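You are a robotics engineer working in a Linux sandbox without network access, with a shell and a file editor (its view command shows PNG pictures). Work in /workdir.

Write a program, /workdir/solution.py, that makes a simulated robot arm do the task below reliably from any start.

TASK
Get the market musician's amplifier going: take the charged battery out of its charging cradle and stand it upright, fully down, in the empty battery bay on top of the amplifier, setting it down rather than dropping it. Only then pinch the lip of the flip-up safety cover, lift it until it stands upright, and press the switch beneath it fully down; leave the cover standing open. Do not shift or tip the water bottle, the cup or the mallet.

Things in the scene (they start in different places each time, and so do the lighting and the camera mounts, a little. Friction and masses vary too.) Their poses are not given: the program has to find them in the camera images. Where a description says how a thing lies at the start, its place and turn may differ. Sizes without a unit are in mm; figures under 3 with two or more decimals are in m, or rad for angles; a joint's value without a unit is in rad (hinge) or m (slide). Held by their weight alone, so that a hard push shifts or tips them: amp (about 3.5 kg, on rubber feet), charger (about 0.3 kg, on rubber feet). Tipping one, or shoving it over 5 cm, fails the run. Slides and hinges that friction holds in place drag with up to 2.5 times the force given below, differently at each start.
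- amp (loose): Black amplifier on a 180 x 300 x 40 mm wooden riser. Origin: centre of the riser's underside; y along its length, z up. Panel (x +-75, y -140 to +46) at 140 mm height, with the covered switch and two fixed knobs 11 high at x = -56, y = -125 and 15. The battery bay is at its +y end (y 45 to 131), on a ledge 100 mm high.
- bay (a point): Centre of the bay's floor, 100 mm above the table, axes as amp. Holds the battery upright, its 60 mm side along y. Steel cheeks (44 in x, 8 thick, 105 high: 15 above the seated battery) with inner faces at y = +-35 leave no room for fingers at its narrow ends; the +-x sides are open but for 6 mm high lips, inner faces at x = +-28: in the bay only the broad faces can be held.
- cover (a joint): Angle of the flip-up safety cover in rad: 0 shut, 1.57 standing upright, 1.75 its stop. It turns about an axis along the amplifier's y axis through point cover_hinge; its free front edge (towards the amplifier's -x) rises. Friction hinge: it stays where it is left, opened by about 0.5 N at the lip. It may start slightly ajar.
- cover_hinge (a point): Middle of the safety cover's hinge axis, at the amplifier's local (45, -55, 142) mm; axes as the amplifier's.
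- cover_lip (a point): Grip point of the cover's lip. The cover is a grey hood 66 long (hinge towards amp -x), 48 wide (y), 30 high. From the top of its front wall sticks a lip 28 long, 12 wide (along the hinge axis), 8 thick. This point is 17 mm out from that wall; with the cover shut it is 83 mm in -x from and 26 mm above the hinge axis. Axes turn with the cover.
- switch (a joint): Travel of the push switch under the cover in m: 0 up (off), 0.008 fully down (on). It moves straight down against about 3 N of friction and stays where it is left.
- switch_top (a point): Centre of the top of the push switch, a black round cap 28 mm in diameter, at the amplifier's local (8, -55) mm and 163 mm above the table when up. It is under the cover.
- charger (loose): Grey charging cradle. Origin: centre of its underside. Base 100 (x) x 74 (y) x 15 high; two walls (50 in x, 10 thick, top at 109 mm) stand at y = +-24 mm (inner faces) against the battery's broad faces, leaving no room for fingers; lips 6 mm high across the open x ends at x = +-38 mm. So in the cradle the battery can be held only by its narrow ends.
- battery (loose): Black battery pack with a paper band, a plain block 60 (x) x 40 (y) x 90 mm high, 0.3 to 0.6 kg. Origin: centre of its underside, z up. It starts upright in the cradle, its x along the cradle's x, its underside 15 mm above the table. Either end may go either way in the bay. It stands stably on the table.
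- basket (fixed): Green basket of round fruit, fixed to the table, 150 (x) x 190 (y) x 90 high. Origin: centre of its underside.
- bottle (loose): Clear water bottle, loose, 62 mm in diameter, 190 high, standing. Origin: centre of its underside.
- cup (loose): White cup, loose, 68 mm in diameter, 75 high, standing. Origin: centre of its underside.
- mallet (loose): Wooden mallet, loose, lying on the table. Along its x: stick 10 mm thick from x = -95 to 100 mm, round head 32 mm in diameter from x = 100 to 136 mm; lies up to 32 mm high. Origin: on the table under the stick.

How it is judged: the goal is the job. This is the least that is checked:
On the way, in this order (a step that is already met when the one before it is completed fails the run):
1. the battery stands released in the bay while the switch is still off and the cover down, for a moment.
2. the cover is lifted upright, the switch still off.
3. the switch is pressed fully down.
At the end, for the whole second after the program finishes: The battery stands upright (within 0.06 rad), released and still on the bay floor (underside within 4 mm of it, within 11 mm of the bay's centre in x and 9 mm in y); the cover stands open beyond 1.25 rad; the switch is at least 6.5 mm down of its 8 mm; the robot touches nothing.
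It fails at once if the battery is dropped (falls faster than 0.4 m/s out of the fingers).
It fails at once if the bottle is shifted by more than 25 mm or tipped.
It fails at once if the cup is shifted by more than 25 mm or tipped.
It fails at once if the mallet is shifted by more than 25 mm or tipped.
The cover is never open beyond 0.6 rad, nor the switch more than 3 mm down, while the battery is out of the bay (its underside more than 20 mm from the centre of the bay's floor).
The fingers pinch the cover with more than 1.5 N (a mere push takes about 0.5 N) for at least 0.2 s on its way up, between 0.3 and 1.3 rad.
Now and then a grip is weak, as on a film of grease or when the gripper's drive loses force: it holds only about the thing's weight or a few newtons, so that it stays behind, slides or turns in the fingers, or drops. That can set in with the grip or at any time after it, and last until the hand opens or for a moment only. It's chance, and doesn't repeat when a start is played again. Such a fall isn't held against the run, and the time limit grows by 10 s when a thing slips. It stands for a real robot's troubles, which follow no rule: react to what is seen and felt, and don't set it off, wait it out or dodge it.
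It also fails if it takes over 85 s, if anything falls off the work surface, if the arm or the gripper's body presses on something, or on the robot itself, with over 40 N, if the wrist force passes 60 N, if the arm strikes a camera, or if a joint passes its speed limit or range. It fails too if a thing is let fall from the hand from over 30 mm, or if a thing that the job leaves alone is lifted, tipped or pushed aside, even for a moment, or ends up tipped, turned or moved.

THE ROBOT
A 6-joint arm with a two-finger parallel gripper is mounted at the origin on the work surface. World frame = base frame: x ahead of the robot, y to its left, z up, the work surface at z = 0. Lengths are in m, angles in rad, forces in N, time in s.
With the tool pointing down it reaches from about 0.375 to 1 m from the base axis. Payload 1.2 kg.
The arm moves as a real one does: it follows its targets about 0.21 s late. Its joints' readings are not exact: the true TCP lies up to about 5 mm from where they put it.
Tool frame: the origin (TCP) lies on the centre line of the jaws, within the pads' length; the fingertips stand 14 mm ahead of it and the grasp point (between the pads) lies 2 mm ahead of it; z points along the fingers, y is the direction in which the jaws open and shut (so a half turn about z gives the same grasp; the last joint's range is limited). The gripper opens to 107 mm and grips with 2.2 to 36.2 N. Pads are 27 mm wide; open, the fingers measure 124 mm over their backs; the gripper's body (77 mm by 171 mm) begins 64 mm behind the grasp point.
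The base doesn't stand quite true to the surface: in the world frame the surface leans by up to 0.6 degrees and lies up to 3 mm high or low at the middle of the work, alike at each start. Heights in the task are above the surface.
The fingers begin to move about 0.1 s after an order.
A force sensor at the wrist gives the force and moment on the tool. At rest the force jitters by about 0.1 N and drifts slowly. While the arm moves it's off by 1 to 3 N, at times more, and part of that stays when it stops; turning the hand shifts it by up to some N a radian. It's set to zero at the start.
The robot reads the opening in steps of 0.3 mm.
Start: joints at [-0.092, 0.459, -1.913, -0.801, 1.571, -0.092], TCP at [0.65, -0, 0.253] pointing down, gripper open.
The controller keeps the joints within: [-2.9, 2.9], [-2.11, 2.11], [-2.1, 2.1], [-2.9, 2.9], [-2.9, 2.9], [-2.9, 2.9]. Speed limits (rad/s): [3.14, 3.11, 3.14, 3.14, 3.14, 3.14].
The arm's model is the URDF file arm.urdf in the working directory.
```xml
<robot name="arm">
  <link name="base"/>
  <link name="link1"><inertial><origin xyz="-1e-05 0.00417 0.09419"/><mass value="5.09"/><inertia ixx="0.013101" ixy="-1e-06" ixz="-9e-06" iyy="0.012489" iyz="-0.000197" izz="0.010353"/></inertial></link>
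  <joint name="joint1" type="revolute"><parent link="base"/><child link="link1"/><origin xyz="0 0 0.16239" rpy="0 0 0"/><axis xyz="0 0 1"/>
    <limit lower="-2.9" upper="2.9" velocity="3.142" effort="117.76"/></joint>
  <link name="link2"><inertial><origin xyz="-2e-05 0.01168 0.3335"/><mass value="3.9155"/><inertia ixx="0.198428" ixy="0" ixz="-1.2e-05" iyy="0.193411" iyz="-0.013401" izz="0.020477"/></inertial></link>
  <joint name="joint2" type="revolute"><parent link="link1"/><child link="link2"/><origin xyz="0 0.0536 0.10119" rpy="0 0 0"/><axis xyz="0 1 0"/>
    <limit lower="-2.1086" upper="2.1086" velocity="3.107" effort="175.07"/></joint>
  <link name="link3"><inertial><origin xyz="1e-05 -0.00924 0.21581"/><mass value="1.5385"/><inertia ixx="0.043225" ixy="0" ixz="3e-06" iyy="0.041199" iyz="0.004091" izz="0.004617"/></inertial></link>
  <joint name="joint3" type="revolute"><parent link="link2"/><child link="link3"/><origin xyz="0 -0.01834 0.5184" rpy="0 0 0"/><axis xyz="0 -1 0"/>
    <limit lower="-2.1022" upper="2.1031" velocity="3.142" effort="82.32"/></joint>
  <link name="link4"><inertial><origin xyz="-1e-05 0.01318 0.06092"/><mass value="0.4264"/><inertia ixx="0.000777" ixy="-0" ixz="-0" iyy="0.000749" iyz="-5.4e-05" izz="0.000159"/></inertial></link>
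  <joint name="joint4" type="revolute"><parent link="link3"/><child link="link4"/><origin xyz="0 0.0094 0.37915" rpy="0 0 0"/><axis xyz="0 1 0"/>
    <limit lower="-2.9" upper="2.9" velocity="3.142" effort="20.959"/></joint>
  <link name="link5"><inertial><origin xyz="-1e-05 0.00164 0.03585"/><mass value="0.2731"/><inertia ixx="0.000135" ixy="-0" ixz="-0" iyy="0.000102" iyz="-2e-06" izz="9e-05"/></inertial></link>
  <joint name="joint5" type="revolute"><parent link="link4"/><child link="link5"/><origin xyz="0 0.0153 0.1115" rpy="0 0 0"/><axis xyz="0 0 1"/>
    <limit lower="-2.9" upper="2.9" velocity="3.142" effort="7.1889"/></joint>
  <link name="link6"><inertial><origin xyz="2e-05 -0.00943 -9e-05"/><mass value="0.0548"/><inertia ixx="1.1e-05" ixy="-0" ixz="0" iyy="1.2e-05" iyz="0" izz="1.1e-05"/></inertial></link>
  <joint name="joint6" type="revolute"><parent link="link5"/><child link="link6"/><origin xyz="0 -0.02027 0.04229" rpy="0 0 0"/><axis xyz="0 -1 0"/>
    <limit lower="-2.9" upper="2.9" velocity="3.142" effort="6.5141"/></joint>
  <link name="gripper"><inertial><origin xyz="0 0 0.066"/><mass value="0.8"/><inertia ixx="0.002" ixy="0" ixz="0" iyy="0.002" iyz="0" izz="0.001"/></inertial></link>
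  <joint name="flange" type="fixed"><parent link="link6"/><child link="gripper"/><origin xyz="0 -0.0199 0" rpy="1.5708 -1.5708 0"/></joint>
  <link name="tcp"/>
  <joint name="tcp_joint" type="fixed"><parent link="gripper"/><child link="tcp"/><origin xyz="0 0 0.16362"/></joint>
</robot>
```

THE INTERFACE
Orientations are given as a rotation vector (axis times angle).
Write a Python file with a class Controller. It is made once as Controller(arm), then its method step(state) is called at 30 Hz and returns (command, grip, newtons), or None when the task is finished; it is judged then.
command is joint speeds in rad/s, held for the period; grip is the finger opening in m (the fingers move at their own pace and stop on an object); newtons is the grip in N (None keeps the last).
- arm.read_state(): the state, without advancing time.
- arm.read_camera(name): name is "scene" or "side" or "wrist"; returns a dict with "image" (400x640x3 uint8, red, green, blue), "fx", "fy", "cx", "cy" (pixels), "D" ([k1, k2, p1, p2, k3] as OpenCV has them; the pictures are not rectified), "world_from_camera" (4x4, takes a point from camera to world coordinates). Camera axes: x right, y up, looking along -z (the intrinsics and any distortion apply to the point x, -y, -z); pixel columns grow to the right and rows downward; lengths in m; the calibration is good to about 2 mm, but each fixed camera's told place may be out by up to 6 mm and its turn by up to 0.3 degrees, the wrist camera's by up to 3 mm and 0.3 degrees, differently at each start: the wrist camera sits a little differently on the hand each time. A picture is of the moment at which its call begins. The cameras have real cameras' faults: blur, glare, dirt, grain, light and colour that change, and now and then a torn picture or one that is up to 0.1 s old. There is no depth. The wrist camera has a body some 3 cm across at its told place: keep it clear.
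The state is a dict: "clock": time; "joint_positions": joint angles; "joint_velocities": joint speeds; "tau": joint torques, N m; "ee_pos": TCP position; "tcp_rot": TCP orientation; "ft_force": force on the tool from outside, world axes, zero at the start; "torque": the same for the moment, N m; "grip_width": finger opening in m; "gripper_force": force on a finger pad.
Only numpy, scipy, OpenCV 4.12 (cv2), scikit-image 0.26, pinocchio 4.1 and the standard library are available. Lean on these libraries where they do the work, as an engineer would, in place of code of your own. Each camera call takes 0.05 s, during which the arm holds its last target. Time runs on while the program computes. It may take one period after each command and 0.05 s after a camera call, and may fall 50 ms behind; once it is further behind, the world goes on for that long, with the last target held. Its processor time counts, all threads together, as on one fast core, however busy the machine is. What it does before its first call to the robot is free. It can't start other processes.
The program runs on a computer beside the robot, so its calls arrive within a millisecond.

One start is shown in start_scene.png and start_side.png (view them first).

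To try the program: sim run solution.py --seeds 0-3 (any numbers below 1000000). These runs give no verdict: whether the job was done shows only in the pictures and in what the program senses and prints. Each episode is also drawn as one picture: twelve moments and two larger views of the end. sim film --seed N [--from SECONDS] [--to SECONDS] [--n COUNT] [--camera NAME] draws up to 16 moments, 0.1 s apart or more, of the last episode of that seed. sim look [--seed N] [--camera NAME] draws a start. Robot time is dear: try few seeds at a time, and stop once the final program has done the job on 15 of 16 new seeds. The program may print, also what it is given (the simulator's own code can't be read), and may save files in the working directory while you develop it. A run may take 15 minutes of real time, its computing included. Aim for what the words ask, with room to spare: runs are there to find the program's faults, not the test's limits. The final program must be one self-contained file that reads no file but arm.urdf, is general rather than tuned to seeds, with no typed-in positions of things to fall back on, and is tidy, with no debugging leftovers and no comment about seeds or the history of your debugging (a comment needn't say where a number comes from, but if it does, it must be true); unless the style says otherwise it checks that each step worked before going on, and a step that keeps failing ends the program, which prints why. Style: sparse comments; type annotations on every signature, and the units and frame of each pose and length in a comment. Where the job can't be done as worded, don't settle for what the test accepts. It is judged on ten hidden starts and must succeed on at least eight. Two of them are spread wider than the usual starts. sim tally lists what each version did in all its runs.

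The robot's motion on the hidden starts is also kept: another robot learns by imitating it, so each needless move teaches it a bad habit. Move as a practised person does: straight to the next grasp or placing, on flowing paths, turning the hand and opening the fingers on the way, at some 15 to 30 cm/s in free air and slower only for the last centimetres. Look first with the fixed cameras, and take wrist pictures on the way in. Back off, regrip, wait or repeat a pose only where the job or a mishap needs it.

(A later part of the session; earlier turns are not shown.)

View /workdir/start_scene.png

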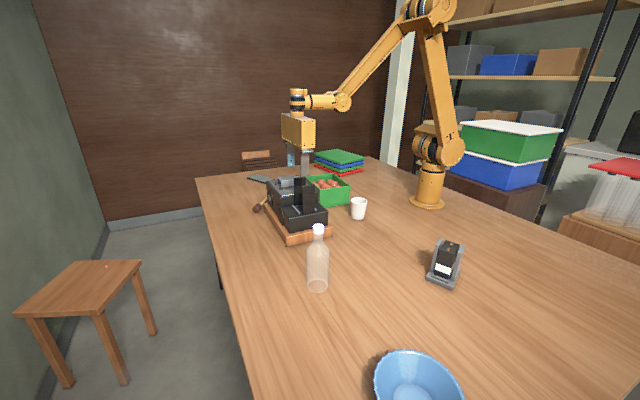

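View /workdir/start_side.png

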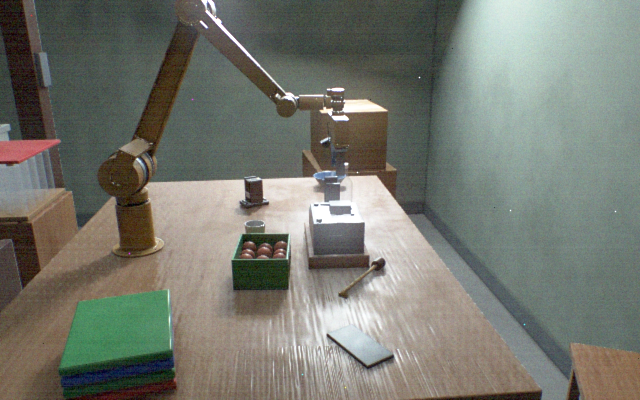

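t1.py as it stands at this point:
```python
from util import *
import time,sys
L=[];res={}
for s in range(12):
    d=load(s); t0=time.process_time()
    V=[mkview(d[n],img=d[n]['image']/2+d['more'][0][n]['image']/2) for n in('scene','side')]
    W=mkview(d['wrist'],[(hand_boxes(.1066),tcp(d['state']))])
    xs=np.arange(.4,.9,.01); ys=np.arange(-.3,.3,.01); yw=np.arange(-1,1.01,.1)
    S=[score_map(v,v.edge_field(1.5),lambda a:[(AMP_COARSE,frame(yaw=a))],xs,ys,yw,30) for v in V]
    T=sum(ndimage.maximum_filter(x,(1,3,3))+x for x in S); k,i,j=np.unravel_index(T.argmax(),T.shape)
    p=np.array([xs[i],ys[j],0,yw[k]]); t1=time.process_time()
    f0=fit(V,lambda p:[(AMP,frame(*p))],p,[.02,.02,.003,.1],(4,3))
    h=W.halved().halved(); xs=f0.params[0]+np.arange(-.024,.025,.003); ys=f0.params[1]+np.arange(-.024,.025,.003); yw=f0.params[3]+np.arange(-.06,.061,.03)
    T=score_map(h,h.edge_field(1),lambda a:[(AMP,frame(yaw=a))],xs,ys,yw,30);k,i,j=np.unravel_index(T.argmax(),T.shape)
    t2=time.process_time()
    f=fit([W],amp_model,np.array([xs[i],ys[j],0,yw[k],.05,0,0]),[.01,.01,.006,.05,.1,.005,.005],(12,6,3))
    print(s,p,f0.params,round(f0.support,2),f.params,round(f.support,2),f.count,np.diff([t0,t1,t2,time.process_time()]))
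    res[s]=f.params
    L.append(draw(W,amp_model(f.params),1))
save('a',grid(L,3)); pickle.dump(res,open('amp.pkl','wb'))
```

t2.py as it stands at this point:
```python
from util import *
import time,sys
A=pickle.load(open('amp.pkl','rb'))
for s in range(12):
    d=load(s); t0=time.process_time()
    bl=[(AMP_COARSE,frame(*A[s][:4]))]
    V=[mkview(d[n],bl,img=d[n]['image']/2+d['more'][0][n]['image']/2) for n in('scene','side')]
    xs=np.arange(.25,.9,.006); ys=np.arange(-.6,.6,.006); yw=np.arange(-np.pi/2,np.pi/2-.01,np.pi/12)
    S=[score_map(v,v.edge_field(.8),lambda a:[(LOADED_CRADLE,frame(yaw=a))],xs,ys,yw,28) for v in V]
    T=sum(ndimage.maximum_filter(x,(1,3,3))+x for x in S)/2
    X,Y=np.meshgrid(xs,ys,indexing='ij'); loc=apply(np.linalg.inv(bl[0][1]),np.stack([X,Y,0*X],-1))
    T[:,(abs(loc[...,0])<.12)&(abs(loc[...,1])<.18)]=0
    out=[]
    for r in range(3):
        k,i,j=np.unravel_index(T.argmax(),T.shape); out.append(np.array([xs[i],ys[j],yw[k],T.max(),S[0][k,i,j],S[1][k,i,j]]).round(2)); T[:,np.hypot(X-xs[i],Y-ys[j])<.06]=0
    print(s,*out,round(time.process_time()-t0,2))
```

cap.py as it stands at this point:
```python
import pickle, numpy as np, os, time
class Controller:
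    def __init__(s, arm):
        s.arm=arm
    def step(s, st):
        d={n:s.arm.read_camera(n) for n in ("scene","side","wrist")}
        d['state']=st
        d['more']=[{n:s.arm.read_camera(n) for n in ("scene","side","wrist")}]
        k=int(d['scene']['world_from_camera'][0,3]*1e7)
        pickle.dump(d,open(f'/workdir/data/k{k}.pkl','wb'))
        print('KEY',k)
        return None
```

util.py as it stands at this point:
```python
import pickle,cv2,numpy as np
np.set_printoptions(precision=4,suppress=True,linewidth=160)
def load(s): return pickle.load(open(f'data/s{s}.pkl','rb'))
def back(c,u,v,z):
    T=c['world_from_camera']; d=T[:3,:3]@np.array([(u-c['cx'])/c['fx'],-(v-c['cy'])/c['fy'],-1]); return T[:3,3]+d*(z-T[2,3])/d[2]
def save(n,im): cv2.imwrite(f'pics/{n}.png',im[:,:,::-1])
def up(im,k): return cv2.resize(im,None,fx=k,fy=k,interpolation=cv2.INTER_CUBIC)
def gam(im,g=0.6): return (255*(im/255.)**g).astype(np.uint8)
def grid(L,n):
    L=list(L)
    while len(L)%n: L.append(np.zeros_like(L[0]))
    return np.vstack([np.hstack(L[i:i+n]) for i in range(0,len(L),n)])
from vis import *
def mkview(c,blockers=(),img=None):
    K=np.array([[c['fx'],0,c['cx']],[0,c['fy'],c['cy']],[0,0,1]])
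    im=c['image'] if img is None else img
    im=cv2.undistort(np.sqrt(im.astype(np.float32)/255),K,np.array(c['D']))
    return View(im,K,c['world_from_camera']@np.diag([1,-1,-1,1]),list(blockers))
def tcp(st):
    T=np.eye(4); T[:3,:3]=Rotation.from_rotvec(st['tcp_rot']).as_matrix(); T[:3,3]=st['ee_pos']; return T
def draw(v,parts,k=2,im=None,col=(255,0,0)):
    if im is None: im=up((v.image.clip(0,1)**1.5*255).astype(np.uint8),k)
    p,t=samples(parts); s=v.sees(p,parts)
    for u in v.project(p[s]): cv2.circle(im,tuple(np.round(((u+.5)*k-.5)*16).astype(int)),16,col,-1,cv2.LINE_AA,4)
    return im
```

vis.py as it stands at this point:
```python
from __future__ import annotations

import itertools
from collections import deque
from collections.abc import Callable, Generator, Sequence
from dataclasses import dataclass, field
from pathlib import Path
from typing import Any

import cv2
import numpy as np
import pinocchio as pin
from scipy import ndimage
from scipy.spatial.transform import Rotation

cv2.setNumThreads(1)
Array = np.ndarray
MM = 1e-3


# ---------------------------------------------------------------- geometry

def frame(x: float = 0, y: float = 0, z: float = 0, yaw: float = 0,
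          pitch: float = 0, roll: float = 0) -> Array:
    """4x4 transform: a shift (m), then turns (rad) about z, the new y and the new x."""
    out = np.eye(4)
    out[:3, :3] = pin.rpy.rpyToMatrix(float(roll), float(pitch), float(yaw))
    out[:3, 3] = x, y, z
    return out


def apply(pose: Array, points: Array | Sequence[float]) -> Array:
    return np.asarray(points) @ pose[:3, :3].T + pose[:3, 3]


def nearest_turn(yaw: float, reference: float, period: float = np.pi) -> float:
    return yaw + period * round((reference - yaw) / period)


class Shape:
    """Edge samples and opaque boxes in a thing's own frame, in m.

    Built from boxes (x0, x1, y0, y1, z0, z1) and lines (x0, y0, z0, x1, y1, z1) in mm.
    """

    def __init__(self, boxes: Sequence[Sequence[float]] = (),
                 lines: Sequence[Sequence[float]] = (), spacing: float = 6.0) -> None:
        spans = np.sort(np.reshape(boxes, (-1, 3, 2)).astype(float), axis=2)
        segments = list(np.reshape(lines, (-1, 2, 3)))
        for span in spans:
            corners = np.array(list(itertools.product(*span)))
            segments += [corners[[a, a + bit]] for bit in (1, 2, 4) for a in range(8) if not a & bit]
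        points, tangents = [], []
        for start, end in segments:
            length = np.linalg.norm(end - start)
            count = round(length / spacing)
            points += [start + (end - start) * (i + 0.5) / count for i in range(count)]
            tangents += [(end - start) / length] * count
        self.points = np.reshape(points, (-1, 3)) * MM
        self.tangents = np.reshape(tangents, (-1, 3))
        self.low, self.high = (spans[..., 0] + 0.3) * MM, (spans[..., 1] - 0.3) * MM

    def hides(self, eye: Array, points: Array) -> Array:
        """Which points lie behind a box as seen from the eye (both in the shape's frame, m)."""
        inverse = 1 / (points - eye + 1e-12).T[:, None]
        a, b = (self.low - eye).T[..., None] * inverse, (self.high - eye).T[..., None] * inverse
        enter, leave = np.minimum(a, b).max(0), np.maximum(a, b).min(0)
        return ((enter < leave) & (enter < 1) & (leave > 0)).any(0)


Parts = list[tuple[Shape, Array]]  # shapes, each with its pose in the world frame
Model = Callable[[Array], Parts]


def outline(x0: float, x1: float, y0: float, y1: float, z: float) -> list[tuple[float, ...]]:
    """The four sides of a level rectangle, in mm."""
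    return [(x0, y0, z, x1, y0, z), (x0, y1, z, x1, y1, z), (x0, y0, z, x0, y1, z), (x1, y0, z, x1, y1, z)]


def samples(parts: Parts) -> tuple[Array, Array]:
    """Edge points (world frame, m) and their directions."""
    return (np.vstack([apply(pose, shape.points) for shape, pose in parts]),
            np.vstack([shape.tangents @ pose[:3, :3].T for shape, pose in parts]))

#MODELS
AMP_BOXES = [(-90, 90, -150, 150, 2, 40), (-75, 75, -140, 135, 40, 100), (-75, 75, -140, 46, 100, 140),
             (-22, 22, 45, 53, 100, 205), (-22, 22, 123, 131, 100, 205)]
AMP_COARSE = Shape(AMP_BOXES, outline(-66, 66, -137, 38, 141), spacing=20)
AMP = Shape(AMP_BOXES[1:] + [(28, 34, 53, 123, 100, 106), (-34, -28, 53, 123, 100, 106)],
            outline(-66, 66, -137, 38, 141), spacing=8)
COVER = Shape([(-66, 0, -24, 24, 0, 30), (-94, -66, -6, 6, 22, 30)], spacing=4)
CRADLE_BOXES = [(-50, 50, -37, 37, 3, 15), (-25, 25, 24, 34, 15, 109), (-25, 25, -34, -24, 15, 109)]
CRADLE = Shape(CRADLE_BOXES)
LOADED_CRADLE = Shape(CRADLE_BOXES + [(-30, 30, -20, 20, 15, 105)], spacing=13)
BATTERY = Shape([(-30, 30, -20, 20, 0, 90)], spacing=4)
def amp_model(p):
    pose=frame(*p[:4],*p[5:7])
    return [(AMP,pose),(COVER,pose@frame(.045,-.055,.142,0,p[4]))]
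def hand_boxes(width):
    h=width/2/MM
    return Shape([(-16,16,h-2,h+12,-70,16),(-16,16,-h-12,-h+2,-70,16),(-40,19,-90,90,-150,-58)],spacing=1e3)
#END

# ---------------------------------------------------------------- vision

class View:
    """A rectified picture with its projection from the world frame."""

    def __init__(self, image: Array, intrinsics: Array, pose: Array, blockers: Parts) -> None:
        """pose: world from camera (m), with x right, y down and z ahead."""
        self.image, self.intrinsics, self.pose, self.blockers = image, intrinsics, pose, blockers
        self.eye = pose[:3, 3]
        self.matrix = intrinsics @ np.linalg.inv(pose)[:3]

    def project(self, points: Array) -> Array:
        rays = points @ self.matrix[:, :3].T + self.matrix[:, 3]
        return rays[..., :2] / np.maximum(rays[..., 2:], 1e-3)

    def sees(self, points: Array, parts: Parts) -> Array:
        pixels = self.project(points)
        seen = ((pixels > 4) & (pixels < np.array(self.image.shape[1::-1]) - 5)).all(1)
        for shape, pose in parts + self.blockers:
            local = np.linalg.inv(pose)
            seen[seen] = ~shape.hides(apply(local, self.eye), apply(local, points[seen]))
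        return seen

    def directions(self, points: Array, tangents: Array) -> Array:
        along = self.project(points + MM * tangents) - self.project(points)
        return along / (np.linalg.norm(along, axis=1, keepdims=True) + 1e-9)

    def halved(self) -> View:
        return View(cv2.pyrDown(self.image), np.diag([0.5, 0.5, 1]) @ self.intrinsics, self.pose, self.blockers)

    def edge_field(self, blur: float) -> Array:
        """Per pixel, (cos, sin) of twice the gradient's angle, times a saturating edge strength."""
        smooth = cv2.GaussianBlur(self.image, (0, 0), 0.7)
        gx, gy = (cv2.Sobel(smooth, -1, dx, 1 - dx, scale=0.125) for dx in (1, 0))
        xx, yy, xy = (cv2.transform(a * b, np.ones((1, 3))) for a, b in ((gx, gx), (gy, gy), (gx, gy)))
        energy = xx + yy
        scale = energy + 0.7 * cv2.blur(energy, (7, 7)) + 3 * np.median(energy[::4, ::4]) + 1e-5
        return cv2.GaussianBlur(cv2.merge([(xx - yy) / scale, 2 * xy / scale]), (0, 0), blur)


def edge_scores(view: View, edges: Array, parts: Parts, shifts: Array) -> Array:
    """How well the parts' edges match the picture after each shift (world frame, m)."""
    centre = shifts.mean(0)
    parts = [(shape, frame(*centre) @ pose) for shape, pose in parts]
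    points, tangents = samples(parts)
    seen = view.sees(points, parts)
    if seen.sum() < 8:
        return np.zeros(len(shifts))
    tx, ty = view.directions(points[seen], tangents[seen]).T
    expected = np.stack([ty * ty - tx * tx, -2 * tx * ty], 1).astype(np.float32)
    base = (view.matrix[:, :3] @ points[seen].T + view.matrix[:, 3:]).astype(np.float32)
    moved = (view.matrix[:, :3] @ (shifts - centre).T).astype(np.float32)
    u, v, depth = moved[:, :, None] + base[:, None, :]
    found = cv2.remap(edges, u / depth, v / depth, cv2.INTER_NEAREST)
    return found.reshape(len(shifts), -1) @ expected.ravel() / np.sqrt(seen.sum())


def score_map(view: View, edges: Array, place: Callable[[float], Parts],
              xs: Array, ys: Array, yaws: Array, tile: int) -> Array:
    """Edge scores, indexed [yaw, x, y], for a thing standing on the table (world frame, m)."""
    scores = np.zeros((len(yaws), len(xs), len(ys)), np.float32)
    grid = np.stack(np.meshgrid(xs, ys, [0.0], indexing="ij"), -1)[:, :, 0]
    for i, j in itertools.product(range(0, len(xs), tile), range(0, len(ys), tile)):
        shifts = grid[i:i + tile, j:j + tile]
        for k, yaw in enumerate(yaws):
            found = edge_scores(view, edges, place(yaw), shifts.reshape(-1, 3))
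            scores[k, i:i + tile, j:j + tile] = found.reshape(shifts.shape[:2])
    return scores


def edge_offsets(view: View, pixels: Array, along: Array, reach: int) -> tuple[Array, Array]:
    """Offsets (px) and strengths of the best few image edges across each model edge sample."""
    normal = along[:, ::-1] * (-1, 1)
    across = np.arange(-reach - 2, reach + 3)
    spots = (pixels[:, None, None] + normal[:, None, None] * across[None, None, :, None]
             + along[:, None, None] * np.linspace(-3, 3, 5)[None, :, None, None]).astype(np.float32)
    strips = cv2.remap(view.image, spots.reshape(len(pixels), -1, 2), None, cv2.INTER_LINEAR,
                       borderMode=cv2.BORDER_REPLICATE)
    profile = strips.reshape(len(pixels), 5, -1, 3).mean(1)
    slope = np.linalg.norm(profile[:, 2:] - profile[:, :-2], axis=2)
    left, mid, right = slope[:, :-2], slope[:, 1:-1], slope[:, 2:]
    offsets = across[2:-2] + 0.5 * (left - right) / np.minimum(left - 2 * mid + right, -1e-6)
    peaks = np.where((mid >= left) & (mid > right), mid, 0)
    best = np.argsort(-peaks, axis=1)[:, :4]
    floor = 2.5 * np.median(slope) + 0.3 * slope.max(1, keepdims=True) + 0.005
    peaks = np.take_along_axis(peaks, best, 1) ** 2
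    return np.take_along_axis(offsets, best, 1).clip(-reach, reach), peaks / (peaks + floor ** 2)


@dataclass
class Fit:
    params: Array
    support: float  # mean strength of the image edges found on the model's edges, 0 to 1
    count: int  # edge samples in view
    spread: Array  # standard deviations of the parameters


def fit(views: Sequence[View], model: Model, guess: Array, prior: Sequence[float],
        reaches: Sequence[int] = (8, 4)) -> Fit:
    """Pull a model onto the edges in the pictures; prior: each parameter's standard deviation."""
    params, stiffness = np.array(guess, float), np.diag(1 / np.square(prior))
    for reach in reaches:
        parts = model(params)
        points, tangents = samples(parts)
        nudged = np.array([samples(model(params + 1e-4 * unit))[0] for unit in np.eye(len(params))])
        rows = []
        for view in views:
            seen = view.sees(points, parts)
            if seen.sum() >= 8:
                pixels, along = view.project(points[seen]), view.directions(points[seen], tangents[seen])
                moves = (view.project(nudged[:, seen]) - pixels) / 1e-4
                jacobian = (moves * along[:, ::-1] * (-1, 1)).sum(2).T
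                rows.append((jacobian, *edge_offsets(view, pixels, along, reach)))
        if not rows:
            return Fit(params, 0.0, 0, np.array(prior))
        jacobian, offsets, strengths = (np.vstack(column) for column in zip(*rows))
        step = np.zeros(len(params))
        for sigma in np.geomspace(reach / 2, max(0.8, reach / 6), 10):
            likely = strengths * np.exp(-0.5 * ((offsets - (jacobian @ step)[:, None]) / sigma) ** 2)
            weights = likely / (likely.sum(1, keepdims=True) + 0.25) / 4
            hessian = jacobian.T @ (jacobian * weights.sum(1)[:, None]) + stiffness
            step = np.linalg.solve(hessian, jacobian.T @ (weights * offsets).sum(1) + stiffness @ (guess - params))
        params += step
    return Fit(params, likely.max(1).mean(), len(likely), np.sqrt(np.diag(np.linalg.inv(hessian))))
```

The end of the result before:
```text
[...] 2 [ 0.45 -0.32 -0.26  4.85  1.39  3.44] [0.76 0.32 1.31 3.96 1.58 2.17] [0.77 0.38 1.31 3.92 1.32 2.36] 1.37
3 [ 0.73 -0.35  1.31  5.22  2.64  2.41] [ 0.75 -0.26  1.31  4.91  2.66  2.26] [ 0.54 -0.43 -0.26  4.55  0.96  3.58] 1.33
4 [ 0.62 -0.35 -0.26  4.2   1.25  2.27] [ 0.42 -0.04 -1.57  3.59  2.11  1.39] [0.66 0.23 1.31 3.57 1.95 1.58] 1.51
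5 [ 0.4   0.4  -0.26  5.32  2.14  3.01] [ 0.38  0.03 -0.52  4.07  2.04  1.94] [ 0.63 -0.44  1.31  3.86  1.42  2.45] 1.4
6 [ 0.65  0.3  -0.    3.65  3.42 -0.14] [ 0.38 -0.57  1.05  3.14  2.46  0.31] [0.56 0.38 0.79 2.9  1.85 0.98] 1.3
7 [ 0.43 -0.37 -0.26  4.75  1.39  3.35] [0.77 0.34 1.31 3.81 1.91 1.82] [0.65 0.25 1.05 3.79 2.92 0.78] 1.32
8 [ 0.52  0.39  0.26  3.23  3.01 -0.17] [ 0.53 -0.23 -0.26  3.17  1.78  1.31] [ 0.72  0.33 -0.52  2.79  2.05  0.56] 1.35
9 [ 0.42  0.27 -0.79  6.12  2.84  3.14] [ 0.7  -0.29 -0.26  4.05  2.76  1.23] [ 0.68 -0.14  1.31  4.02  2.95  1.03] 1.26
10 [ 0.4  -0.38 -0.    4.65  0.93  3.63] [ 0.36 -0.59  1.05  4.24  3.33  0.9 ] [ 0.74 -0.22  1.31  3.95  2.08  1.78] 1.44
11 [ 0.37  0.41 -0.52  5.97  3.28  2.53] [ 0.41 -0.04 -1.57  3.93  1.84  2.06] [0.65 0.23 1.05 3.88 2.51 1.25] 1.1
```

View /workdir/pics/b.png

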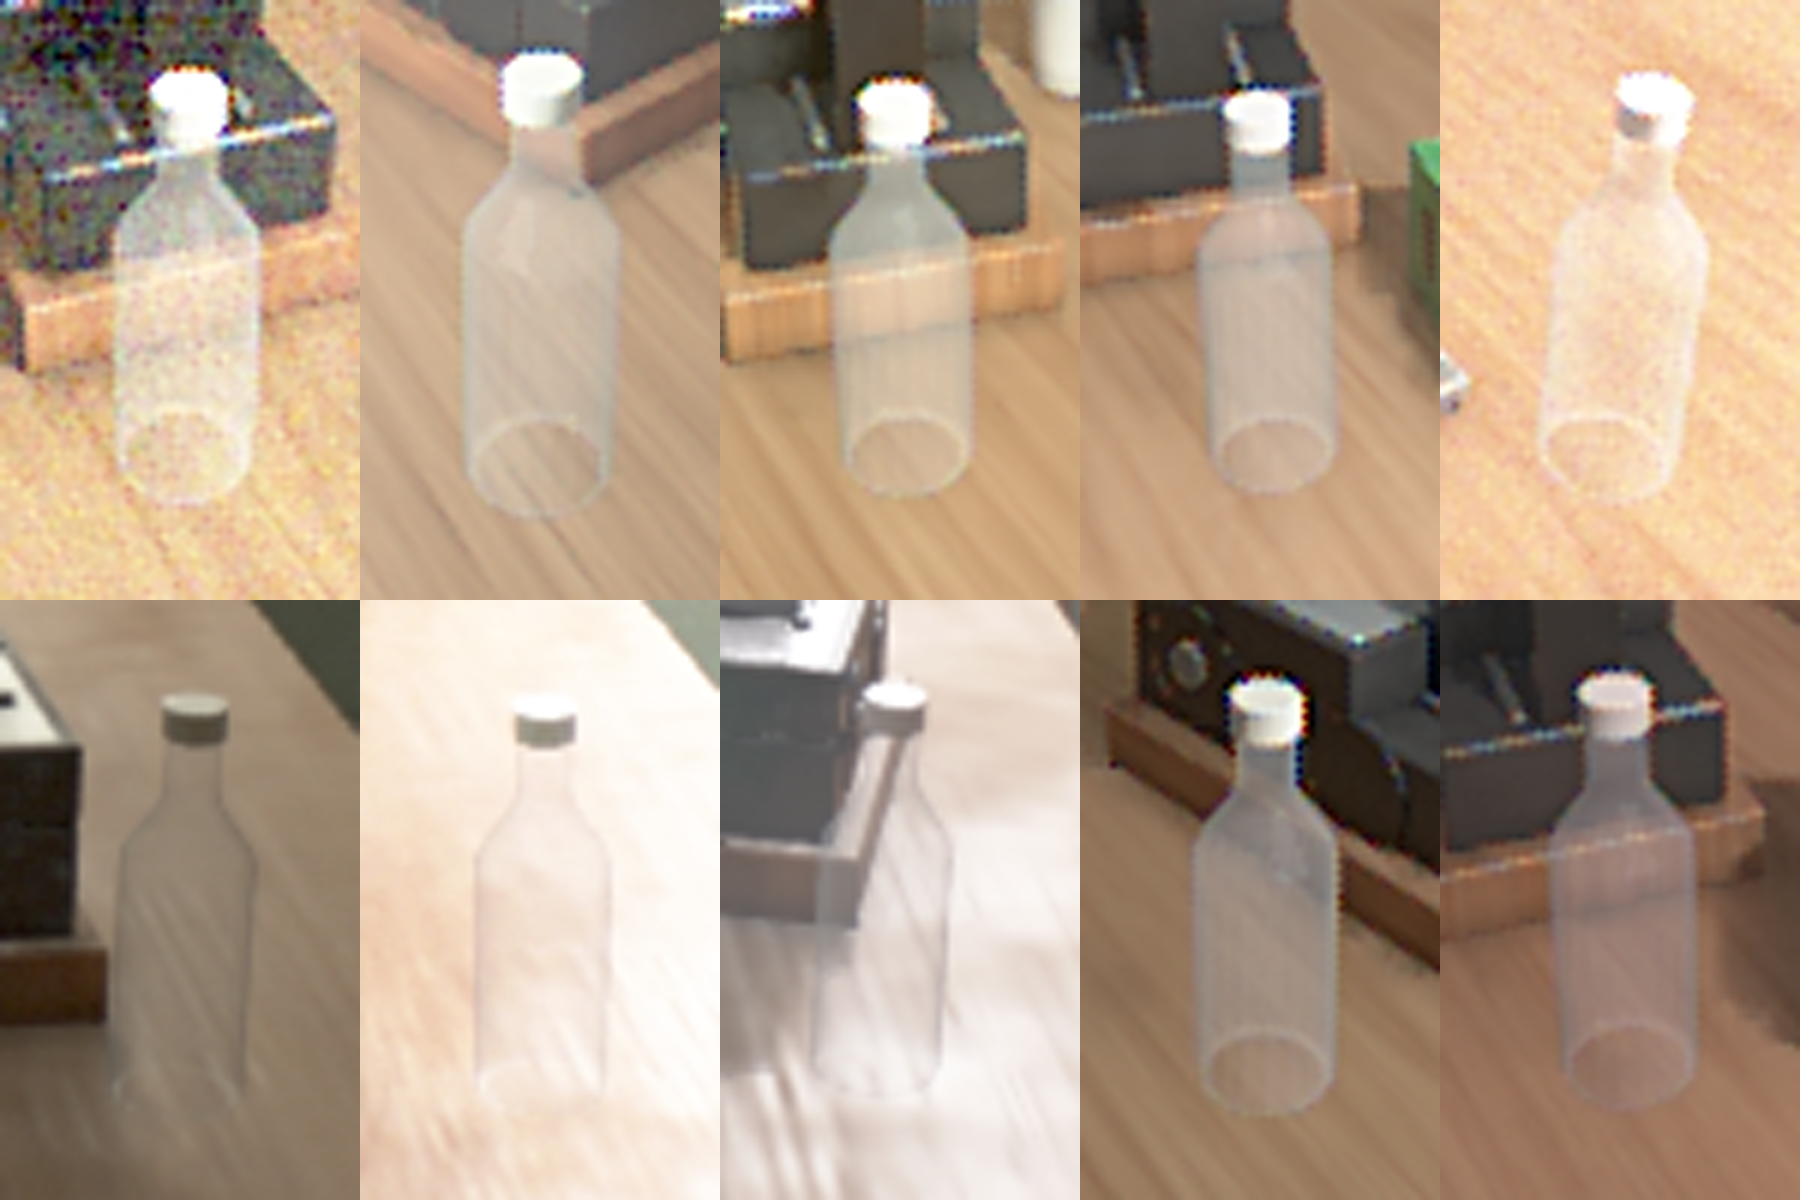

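```bash
cd /workdir; sim run cap.py --seeds 12-39 > out.txt; python - <<'E'
import re,os
t=open('out.txt').read()
for s,k in re.findall(r'seed (\d+):.*?KEY (\d+)',t,re.S): os.rename(f'data/k{k}.pkl',f'data/s{s}.pkl')
from util import *
L=[]
for s in range(12,40):
    d=load(s); L.append(np.hstack([d['scene']['image'][140:340,220:500],d['side']['image'][140:340,210:430]]))
    cv2.putText(L[-1],str(s),(5,195),0,.7,(255,255,0),2)
save('b',grid(L,4))
E
sed -i 's/range(12)/range(40)/' t1.py; OMP_NUM_THREADS=1 python t1.py | tail -28; head -5 out.txt
```

View /workdir/pics/b.png

```text
12 [ 0.59 -0.03  0.   -0.2 ] [ 0.5899 -0.0305 -0.     -0.2273] 0.23 [ 0.5895 -0.034   0.001  -0.204   0.0814 -0.0006 -0.0025] 0.33 357 [0.4791 0.0372 0.0259]
13 [ 0.67  0.07  0.   -0.2 ] [ 0.6753  0.0722  0.0013 -0.1414] 0.32 [ 0.6761  0.0705 -0.0037 -0.1534  0.0253  0.0014 -0.0005] 0.36 366 [0.4695 0.0358 0.0237]
14 [0.66 0.01 0.   0.2 ] [ 0.6554  0.0015 -0.0045  0.2097] 0.29 [ 0.6533  0.0028 -0.0036  0.2041  0.0373  0.0023  0.0012] 0.32 459 [0.5381 0.0353 0.0245]
15 [ 0.64  0.13  0.   -0.3 ] [ 0.6405  0.1303 -0.0025 -0.279 ] 0.26 [ 0.6382  0.1318 -0.0035 -0.2855  0.1934 -0.0003  0.0015] 0.33 364 [0.5748 0.032  0.0211]
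16 [ 0.55  0.05  0.   -0.1 ] [ 0.5476  0.0464 -0.0032 -0.0907] 0.29 [ 0.5404  0.0421 -0.0021 -0.1035  0.1473  0.0037 -0.0018] 0.31 255 [0.4588 0.0249 0.018 ]
17 [0.64 0.04 0.   0.1 ] [ 0.6432  0.0416 -0.0011  0.0815] 0.24 [ 0.6402  0.0449 -0.0025  0.082   0.0808  0.0029  0.0023] 0.31 518 [0.5097 0.0343 0.0237]
18 [ 0.57  0.1   0.   -0.3 ] [ 0.5682  0.0901  0.0031 -0.2713] 0.24 [ 0.5584  0.0775 -0.0017 -0.2652  0.1397  0.0035 -0.0006] 0.31 335 [0.5215 0.0397 0.0265]
19 [ 0.65 -0.06  0.   -0.3 ] [ 0.6466 -0.0651  0.0008 -0.2649] 0.29 [ 0.6421 -0.068  -0.0037 -0.2767  0.137  -0.0007 -0.0017] 0.3 347 [0.5117 0.0282 0.0188]
20 [ 0.57  0.07  0.   -0.  ] [ 0.5637  0.0603 -0.002   0.0063] 0.26 [ 0.5644  0.0725 -0.0029  0.0027  0.0619  0.0027  0.0025] 0.31 325 [0.5797 0.0419 0.0158]
21 [ 0.61  0.03  0.   -0.2 ] [ 0.6074  0.0368 -0.0012 -0.2427] 0.27 [ 0.607   0.0423 -0.0027 -0.2589  0.0448 -0.0003 -0.0024] 0.29 427 [0.497  0.0422 0.0243]
22 [0.65 0.02 0.   0.1 ] [0.6529 0.0169 0.0025 0.0986] 0.28 [ 0.6501  0.0074 -0.0044  0.0863  0.1225 -0.002  -0.0001] 0.29 550 [0.555  0.0365 0.0257]
23 [ 0.63 -0.08  0.   -0.2 ] [ 0.6271 -0.0789 -0.0012 -0.2359] 0.28 [ 0.6275 -0.0804  0.     -0.2429  0.148   0.0019 -0.0029] 0.31 331 [0.5333 0.031  0.0175]
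24 [ 0.58 -0.09  0.   -0.  ] [ 0.5789 -0.0867 -0.0036  0.002 ] 0.32 [ 0.5809 -0.0785 -0.0021 -0.0089  0.1355  0.0017 -0.002 ] 0.37 322 [0.5185 0.0369 0.0224]
25 [ 0.65 -0.07  0.   -0.1 ] [ 0.6534 -0.0666  0.0041 -0.0742] 0.28 [ 0.6447 -0.0756 -0.0025 -0.0858  0.1328 -0.0007 -0.0002] 0.29 350 [0.5358 0.0386 0.0244]
26 [ 0.6  -0.08  0.    0.1 ] [ 0.6035 -0.0752 -0.0032  0.1195] 0.31 [ 0.5954 -0.0794 -0.0002  0.1122  0.0964  0.003  -0.0007] 0.37 340 [0.5948 0.0409 0.0229]
27 [ 0.61 -0.01  0.   -0.1 ] [ 0.6125 -0.0022 -0.0029 -0.1127] 0.29 [ 0.6086 -0.0064 -0.0031 -0.1142 -0.0033  0.0038  0.002 ] 0.28 456 [0.559  0.0407 0.02  ]
28 [ 0.57  0.09  0.   -0.3 ] [ 0.5667  0.0886 -0.0033 -0.2822] 0.29 [ 0.5645  0.0858 -0.0051 -0.2933  0.1887  0.0016 -0.0024] 0.28 360 [0.5819 0.0327 0.0187]
29 [ 0.66  0.08  0.   -0.1 ] [ 0.661   0.0818  0.0001 -0.148 ] 0.28 [ 0.6521  0.0814 -0.0036 -0.1458  0.0685  0.0001  0.0018] 0.29 492 [0.6137 0.0511 0.0308]
30 [ 0.54  0.03  0.   -0.  ] [0.5415 0.0256 0.0007 0.0589] 0.3 [ 0.5359  0.0276 -0.0053  0.0459  0.1147  0.0013  0.0022] 0.33 236 [0.4653 0.0316 0.0211]
31 [ 0.59 -0.1   0.    0.1 ] [ 0.5901 -0.1016 -0.      0.0676] 0.29 [ 0.5918 -0.0944  0.0001  0.0599  0.1985 -0.0003 -0.0044] 0.36 324 [0.4441 0.0265 0.0158]
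32 [ 0.57  0.02  0.   -0.1 ] [ 0.5718  0.0151  0.0058 -0.0912] 0.3 [ 0.5662  0.013  -0.0005 -0.1229  0.0958  0.0027 -0.0033] 0.32 323 [0.4713 0.0249 0.0145]
33 [ 0.62 -0.14  0.    0.1 ] [ 0.6219 -0.1358  0.0008  0.1298] 0.29 [ 0.6198 -0.1372 -0.0011  0.1116  0.05    0.0007 -0.0054] 0.35 316 [0.4312 0.0302 0.0168]
34 [ 0.6  -0.01  0.    0.1 ] [ 0.6002 -0.0055  0.003   0.0854] 0.27 [ 0.5883 -0.0033 -0.0029  0.0785  0.0282  0.0014 -0.0023] 0.31 380 [0.4925 0.0303 0.0191]
35 [ 0.54 -0.13  0.    0.3 ] [ 0.5435 -0.122  -0.0001  0.248 ] 0.32 [ 0.5389 -0.1087 -0.0053  0.2588  0.05    0.0039 -0.0003] 0.33 187 [0.5594 0.0318 0.0146]
36 [ 0.57  0.02  0.   -0.1 ] [ 0.5671  0.0149  0.0018 -0.058 ] 0.32 [ 0.5645  0.0056 -0.0046 -0.0668  0.053   0.0002 -0.0015] 0.32 327 [0.5706 0.0353 0.0226]
37 [0.64 0.08 0.   0.1 ] [ 0.6391  0.0776 -0.0031  0.1135] 0.26 [ 0.6366  0.0792 -0.0067  0.1103  0.0117  0.0031  0.0015] 0.33 486 [0.5938 0.0502 0.0191]
38 [0.54 0.05 0.   0.1 ] [0.5374 0.0515 0.0086 0.082 ] 0.27 [ 0.5288  0.052  -0.0035  0.0656  0.1031  0.0044  0.0011] 0.3 230 [0.4877 0.0337 0.0208]
39 [ 0.59  0.1   0.   -0.1 ] [ 0.589   0.0981 -0.0034 -0.1037] 0.29 [ 0.5826  0.1015 -0.0051 -0.126   0.0927  0.0031  0.0031] 0.33 345 [0.6272 0.0333 0.0287]
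seed 12: ran (1.6 s)
  peaks (forces smoothed over 0.04 s; joint_speed as a share of its limit): {'wrist_N': 0.04, 'joint_speed': 0.0}
  printed:
    KEY 9945001
seed 13: ran (1.6 s)
```

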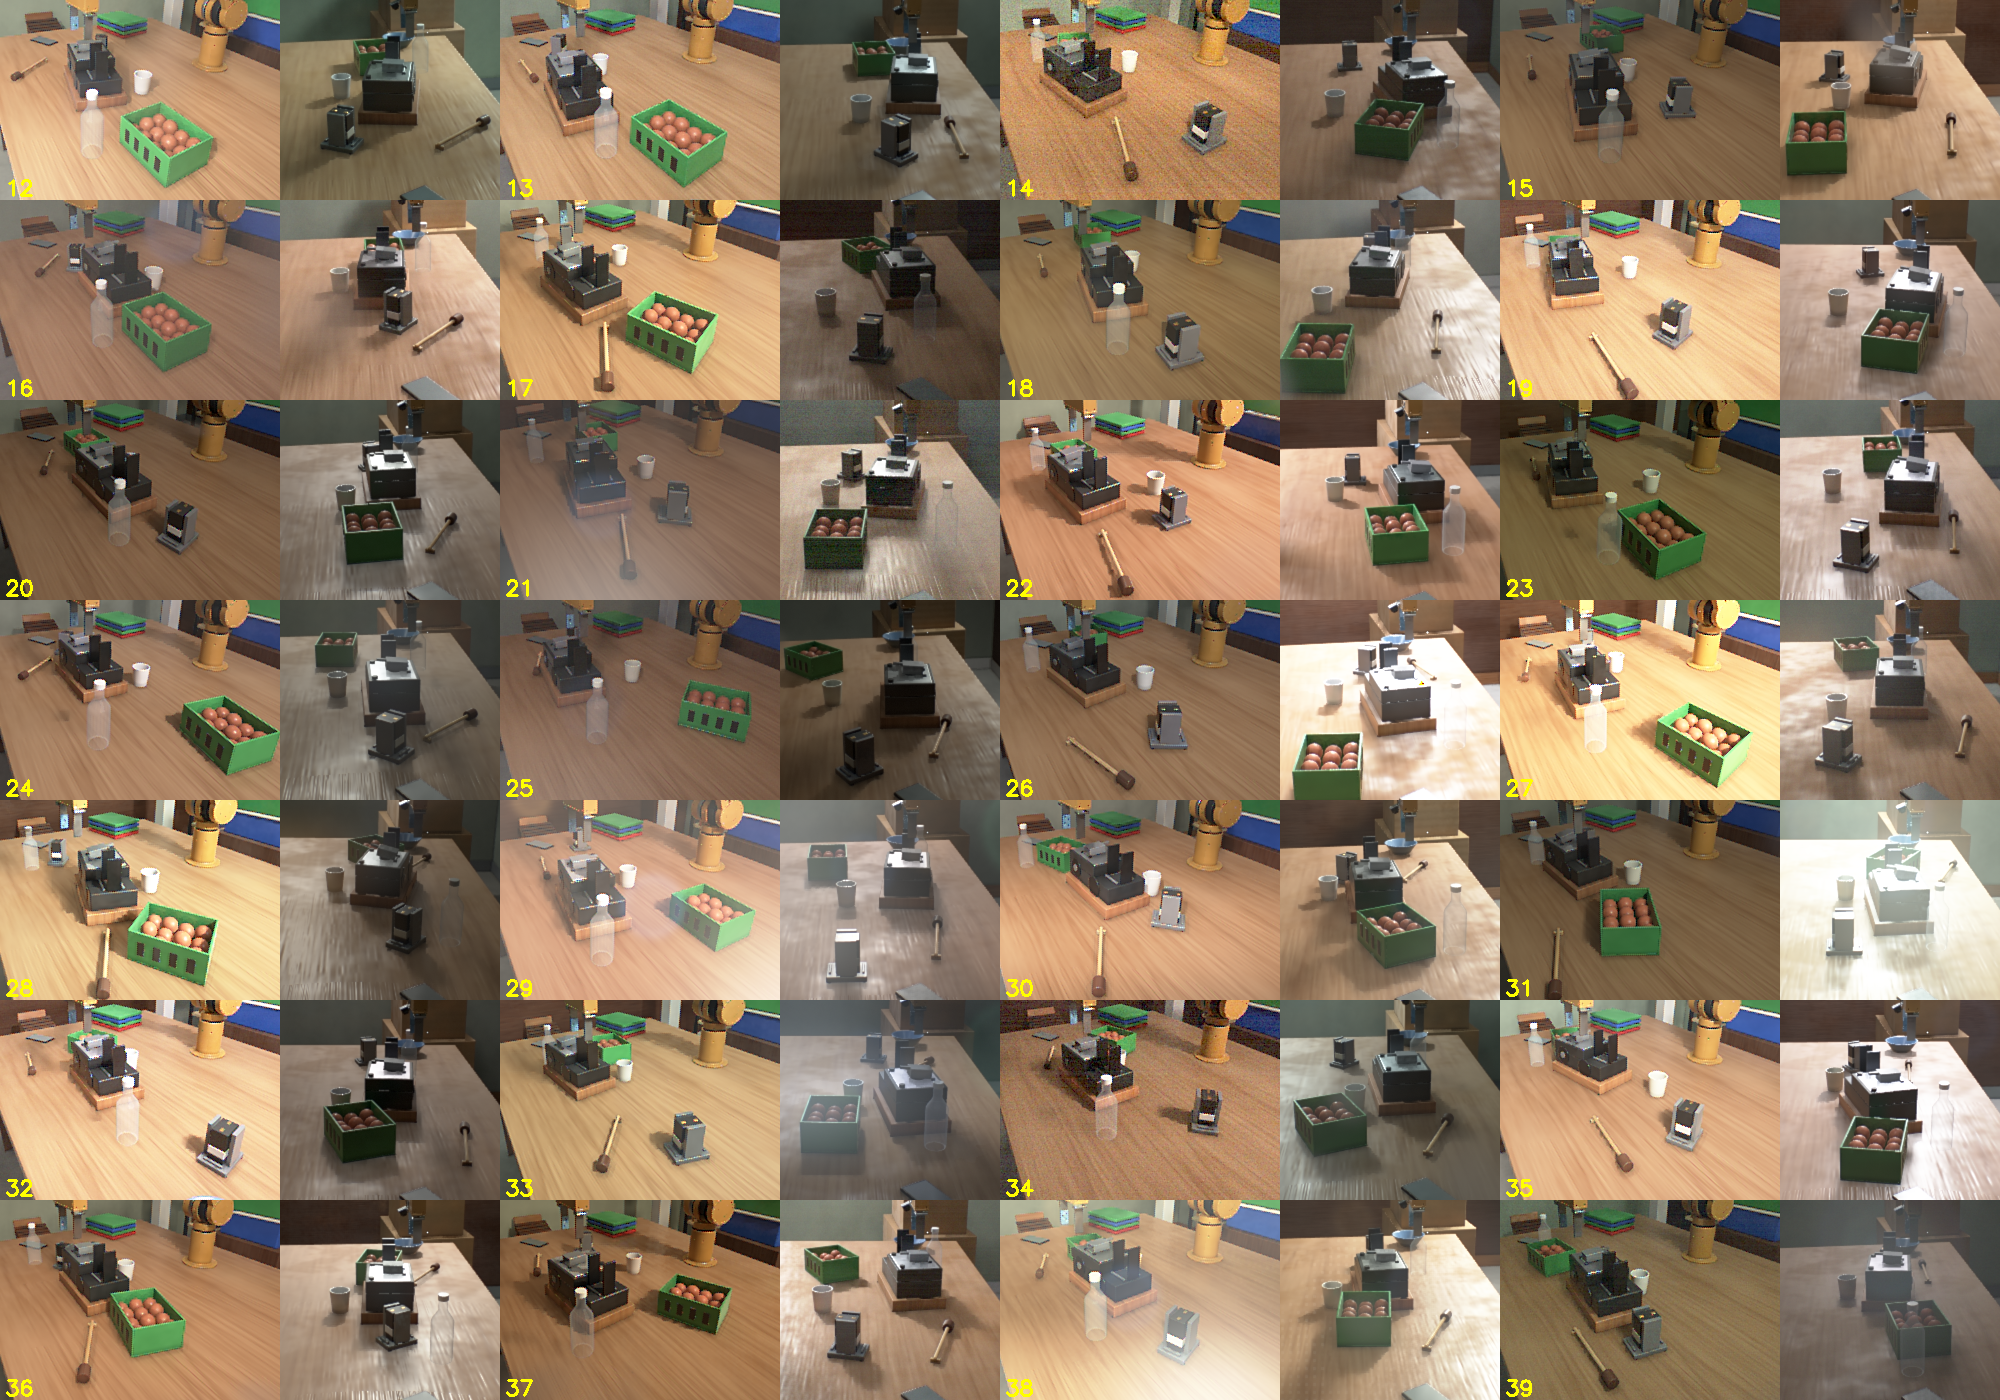

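```bash
cd /workdir; python - <<'E'
s=open('vis.py').read()
s=s.replace('''        return cv2.GaussianBlur(cv2.merge([(xx - yy) / scale, 2 * xy / scale]), (0, 0), blur)
''','''        edges = cv2.GaussianBlur(cv2.merge([(xx - yy) / scale, 2 * xy / scale]), (0, 0), blur)
        return edges - cv2.blur(edges, (11, 11))
''')
s=s.replace('''    tx, ty = view.directions(points[seen], tangents[seen]).T
    expected = np.stack([ty * ty - tx * tx, -2 * tx * ty], 1).astype(np.float32)
''','''    along = view.project(points[seen] + MM * tangents[seen]) - view.project(points[seen])
    length = np.linalg.norm(along, axis=1) + 1e-9
    tx, ty = along.T / length
    expected = np.stack([ty * ty - tx * tx, -2 * tx * ty], 1) * length[:, None] / np.sqrt(length.sum())
    share = np.repeat(tx * tx, 2)
    weights = (expected.reshape(-1, 1) * np.stack([share, 1 - share], 1)).astype(np.float32)
''')
s=s.replace('''    return found.reshape(len(shifts), -1) @ expected.ravel() / np.sqrt(seen.sum())
''','''    level, upright = (found.reshape(len(shifts), -1) @ weights).clip(0).T
    return 2 * np.sqrt(level * upright)  # a long straight edge alone scores nothing
''')
s=s.replace('#END','''def bottle_shape():
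    profile=[(31,0),(31,118),(13,148),(13,174),(15,174),(15,190)]
    lines=[(0,s*r0,z0,0,s*r1,z1) for s in(1,-1) for (r0,z0),(r1,z1) in zip(profile,profile[1:])]
    for r,z,a in((31,1,np.linspace(0,2*np.pi,17)),(15,190,np.linspace(0,2*np.pi,13)),(15,175,np.linspace(-np.pi/2,np.pi/2,7))):
        ring=np.stack([r*np.cos(a),r*np.sin(a),z+0*a],1); lines+=list(np.hstack([ring[:-1],ring[1:]]))
    return Shape(lines=lines,spacing=9)
BOTTLE=bottle_shape()
#END''')
open('vis.py','w').write(s)
E
cat > t2.py <<'E'
from util import *
import time,sys
from multiprocessing import Pool
A=pickle.load(open('amp.pkl','rb'))
def go(s):
    d=load(s); t0=time.process_time()
    bl=[(AMP_COARSE,frame(*A[s][:4]))]
    V=[mkview(d[n],bl,img=d[n]['image']/2+d['more'][0][n]['image']/2) for n in('scene','side')]
    xs=np.arange(.25,.9,.005); ys=np.arange(-.6,.6,.005); yw=np.arange(-np.pi/2,np.pi/2-.01,np.pi/12)
    E=[v.edge_field(.7) for v in V]
    X,Y=np.meshgrid(xs,ys,indexing='ij'); loc=apply(np.linalg.inv(bl[0][1]),np.stack([X,Y,0*X],-1))
    txt=f'{s}'
    for kind in 'cb':
        if kind=='c': S=[score_map(v,e,lambda a:[(LOADED_CRADLE,frame(yaw=a))],xs,ys,yw,34) for v,e in zip(V,E)]
        else:
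            S=[]
            for v,e in zip(V,E):
                sc=np.zeros((1,len(xs),len(ys)))
                for i in range(0,len(xs),26):
                    for j in range(0,len(ys),26):
                        a=np.arctan2(v.eye[1]-ys[j:j+26].mean(),v.eye[0]-xs[i:i+26].mean())
                        sc[:,i:i+26,j:j+26]=score_map(v,e,lambda a:[(BOTTLE,frame(yaw=a))],xs[i:i+26],ys[j:j+26],[a],34)
                S.append(sc)
        M=[ndimage.maximum_filter(x,(1,7,5)) for x in S]
        T=np.maximum(np.hypot(S[0],M[1]*.7),np.hypot(M[0]*.7,S[1]))
        T[:,(abs(loc[...,0])<.11)&(abs(loc[...,1])<.17)]=0
        out=[]
        for r in range(2):
            k,i,j=np.unravel_index(T.argmax(),T.shape); out.append(np.array([xs[i],ys[j],yw[k],T.max()]).round(2)); T[:,np.hypot(X-xs[i],Y-ys[j])<.06]=0
        txt+=f' | {kind} {out[0]} {out[1]} {out[0][3]/out[1][3]:.2f}'
    return txt+f' {time.process_time()-t0:.1f}'
print('\n'.join(Pool(4).map(go,range(40))))
E
OMP_NUM_THREADS=1 python t2.py
```

```text
0 | c [ 0.6  -0.39 -0.52  1.13] [ 0.45 -0.14 -0.    1.09] 1.04 | b [ 0.72  0.34 -1.57  1.39] [ 0.56  0.58 -1.57  0.52] 2.67 2.0
1 | c [ 0.49  0.42 -0.    1.54] [ 0.57  0.49 -0.    0.97] 1.59 | b [ 0.74  0.36 -1.57  1.54] [ 0.59 -0.17 -1.57  0.6 ] 2.57 1.6
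2 | c [ 0.46 -0.32 -0.26  1.26] [ 0.47 -0.06 -0.    0.92] 1.37 | b [ 0.74  0.3  -1.57  1.58] [ 0.45 -0.34 -1.57  0.65] 2.43 1.6
3 | c [ 0.54 -0.43 -0.26  1.29] [ 0.46 -0.12 -0.    1.06] 1.22 | b [ 0.74 -0.34 -1.57  1.44] [ 0.54 -0.39 -1.57  0.63] 2.29 2.1
4 | c [ 0.62 -0.34 -0.26  1.14] [ 0.49  0.07 -0.    0.95] 1.20 | b [ 0.74  0.24 -1.57  1.46] [ 0.5   0.1  -1.57  0.59] 2.47 1.6
5 | c [ 0.4   0.41 -0.52  0.95] [ 0.67 -0.32 -0.26  0.76] 1.25 | b [ 0.72 -0.3  -1.57  0.99] [ 0.72 -0.36 -1.57  0.68] 1.46 1.4
6 | c [ 0.65  0.3  -0.    1.11] [ 0.49 -0.04 -0.52  0.74] 1.50 | b [ 0.56  0.39 -1.57  1.62] [ 0.54 -0.38 -1.57  0.62] 2.61 2.2
7 | c [ 0.44 -0.37 -0.26  1.07] [ 0.74  0.49 -0.26  0.99] 1.08 | b [ 0.74  0.27 -1.57  1.79] [ 0.68 -0.19 -1.57  0.64] 2.80 1.9
8 | c [0.52 0.39 0.26 1.18] [ 0.72  0.32 -0.52  0.74] 1.59 | b [ 0.71  0.31 -1.57  1.74] [ 0.36 -0.53 -1.57  0.69] 2.52 2.1
9 | c [ 0.42  0.28 -0.79  1.42] [ 0.39 -0.22 -0.    0.98] 1.45 | b [ 0.71 -0.27 -1.57  1.29] [ 0.75 -0.35 -1.57  0.65] 1.98 2.1
10 | c [ 0.39 -0.1  -0.    1.23] [ 0.4  -0.38 -0.    1.2 ] 1.03 | b [ 0.71  0.3  -1.57  1.67] [ 0.4  -0.39 -1.57  0.66] 2.53 1.8
11 | c [ 0.4  -0.11 -0.    1.14] [ 0.37  0.42 -0.52  1.09] 1.05 | b [ 0.68  0.28 -1.57  1.52] [ 0.59  0.26 -1.57  0.55] 2.76 1.9
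12 | c [ 0.42 -0.29 -0.52  1.04] [ 0.44  0.43 -1.05  0.82] 1.27 | b [ 0.75  0.3  -1.57  1.5 ] [ 0.5  -0.3  -1.57  0.54] 2.78 1.9
13 | c [ 0.57 -0.35 -0.79  1.12] [ 0.34 -0.58 -0.52  0.88] 1.27 | b [ 0.71  0.32 -1.57  1.75] [ 0.68  0.48 -1.57  0.61] 2.87 2.0
14 | c [ 0.46  0.38 -0.    1.28] [ 0.41 -0.16 -0.    0.98] 1.31 | b [ 0.72 -0.32 -1.57  1.35] [ 0.4  -0.08 -1.57  0.58] 2.33 2.0
15 | c [ 0.42  0.26 -0.26  1.1 ] [ 0.48 -0.36 -0.    0.75] 1.47 | b [ 0.71  0.34 -1.57  1.8 ] [ 0.44  0.01 -1.57  0.65] 2.77 1.8
16 | c [ 0.58 -0.23  1.05  0.98] [ 0.57  0.52 -0.    0.84] 1.17 | b [ 0.73  0.28 -1.57  1.52] [ 0.67  0.47 -1.57  0.59] 2.58 1.8
17 | c [ 0.5  -0.41 -0.26  1.47] [ 0.39 -0.21 -0.    0.93] 1.58 | b [ 0.66 -0.32 -1.57  1.4 ] [ 0.64 -0.4  -1.57  0.65] 2.15 2.0
18 | c [ 0.68  0.33 -0.52  0.95] [ 0.56  0.44 -0.26  0.86] 1.10 | b [ 0.69  0.34 -1.57  1.72] [ 0.43 -0.4  -1.57  0.56] 3.07 1.7
19 | c [0.51 0.35 0.26 1.38] [ 0.4  -0.13 -0.    1.21] 1.14 | b [ 0.73 -0.31 -1.57  1.26] [ 0.4  -0.05 -1.57  0.78] 1.62 1.7
20 | c [0.53 0.37 0.26 1.37] [ 0.6   0.59 -0.    0.9 ] 1.52 | b [ 0.67  0.29 -1.57  1.64] [ 0.59 -0.48 -1.57  0.75] 2.19 1.9
21 | c [ 0.46  0.3  -0.79  1.29] [ 0.72 -0.29 -0.26  0.78] 1.65 | b [ 0.72 -0.3  -1.57  1.31] [ 0.45  0.01 -1.57  0.69] 1.90 2.0
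22 | c [ 0.46  0.3  -0.    1.39] [ 0.73 -0.34 -0.26  0.81] 1.72 | b [ 0.73 -0.31 -1.57  1.63] [ 0.71 -0.39 -1.57  0.68] 2.40 2.0
23 | c [ 0.37 -0.03 -0.    1.15] [ 0.43 -0.43 -0.52  1.12] 1.03 | b [ 0.69  0.34 -1.57  1.42] [ 0.65  0.52 -1.57  0.68] 2.09 2.0
24 | c [ 0.42 -0.09 -0.    1.06] [ 0.61  0.33 -0.    0.9 ] 1.18 | b [ 0.72  0.28 -1.57  1.7 ] [ 0.54  0.51 -1.57  0.67] 2.54 1.9
25 | c [ 0.48 -0.45  0.52  1.3 ] [ 0.41 -0.02 -0.    0.89] 1.46 | b [ 0.7   0.27 -1.57  1.52] [ 0.63  0.19 -1.57  0.59] 2.58 2.0
26 | c [ 0.55  0.35 -0.52  1.28] [ 0.41 -0.05 -0.    1.06] 1.21 | b [ 0.75 -0.3  -1.57  1.33] [ 0.45 -0.23 -1.57  0.7 ] 1.90 1.9
27 | c [ 0.41 -0.41 -0.52  1.36] [ 0.46 -0.05 -0.52  0.74] 1.84 | b [ 0.73  0.29 -1.57  1.47] [ 0.41 -0.19 -1.57  0.61] 2.41 2.0
28 | c [ 0.39  0.   -0.    1.05] [ 0.6  -0.32  0.79  1.  ] 1.05 | b [ 0.72 -0.31 -1.57  1.27] [ 0.39  0.1  -1.57  0.59] 2.15 2.1
29 | c [ 0.45 -0.47 -0.    1.41] [ 0.74  0.32 -0.52  1.02] 1.38 | b [ 0.74  0.31 -1.57  1.72] [ 0.45 -0.44 -1.57  0.83] 2.07 2.0
30 | c [ 0.45  0.28 -0.79  1.23] [ 0.39  0.12 -0.79  0.87] 1.41 | b [ 0.74 -0.34 -1.57  1.47] [ 0.59  0.48 -1.57  0.58] 2.53 1.8
31 | c [ 0.42 -0.33 -0.    1.33] [ 0.43 -0.04 -0.    1.05] 1.27 | b [ 0.69 -0.33 -1.57  1.32] [ 0.41 -0.49 -1.57  0.79] 1.67 2.1
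32 | c [0.51 0.5  0.26 1.55] [ 0.61  0.52 -0.    1.13] 1.37 | b [ 0.66  0.31 -1.57  1.62] [ 0.53 -0.34 -1.57  0.6 ] 2.70 2.1
33 | c [ 0.54  0.42 -0.26  1.32] [ 0.53  0.35 -0.    0.87] 1.52 | b [ 0.67 -0.36 -1.57  1.33] [ 0.44 -0.47 -1.57  0.74] 1.80 2.0
34 | c [0.4  0.36 0.79 1.23] [ 0.62  0.52 -0.    0.93] 1.32 | b [ 0.69  0.27 -1.57  1.41] [ 0.62  0.49 -1.57  0.63] 2.24 2.0
35 | c [0.49 0.38 0.52 1.14] [ 0.48  0.3  -0.    0.89] 1.28 | b [ 0.71 -0.33 -1.57  1.39] [ 0.7  -0.39 -1.57  0.72] 1.93 2.0
36 | c [ 0.41 -0.1  -0.    1.02] [ 0.57 -0.25  0.52  0.98] 1.04 | b [ 0.68 -0.37 -1.57  1.38] [ 0.5  -0.26 -1.57  0.68] 2.03 2.1
37 | c [ 0.43 -0.36 -0.26  1.26] [ 0.35 -0.15 -0.    0.92] 1.37 | b [ 0.76  0.3  -1.57  1.52] [ 0.74  0.24 -1.57  0.58] 2.62 2.0
38 | c [ 0.39 -0.1  -0.    0.93] [ 0.45 -0.18 -0.    0.77] 1.21 | b [ 0.69  0.24 -1.57  1.63] [ 0.69  0.16 -1.57  0.6 ] 2.72 1.8
39 | c [ 0.45  0.   -0.26  1.09] [ 0.61  0.36 -0.26  0.85] 1.28 | b [ 0.6  -0.45 -1.57  1.4 ] [ 0.44  0.09 -1.57  0.71] 1.97 2.2
```

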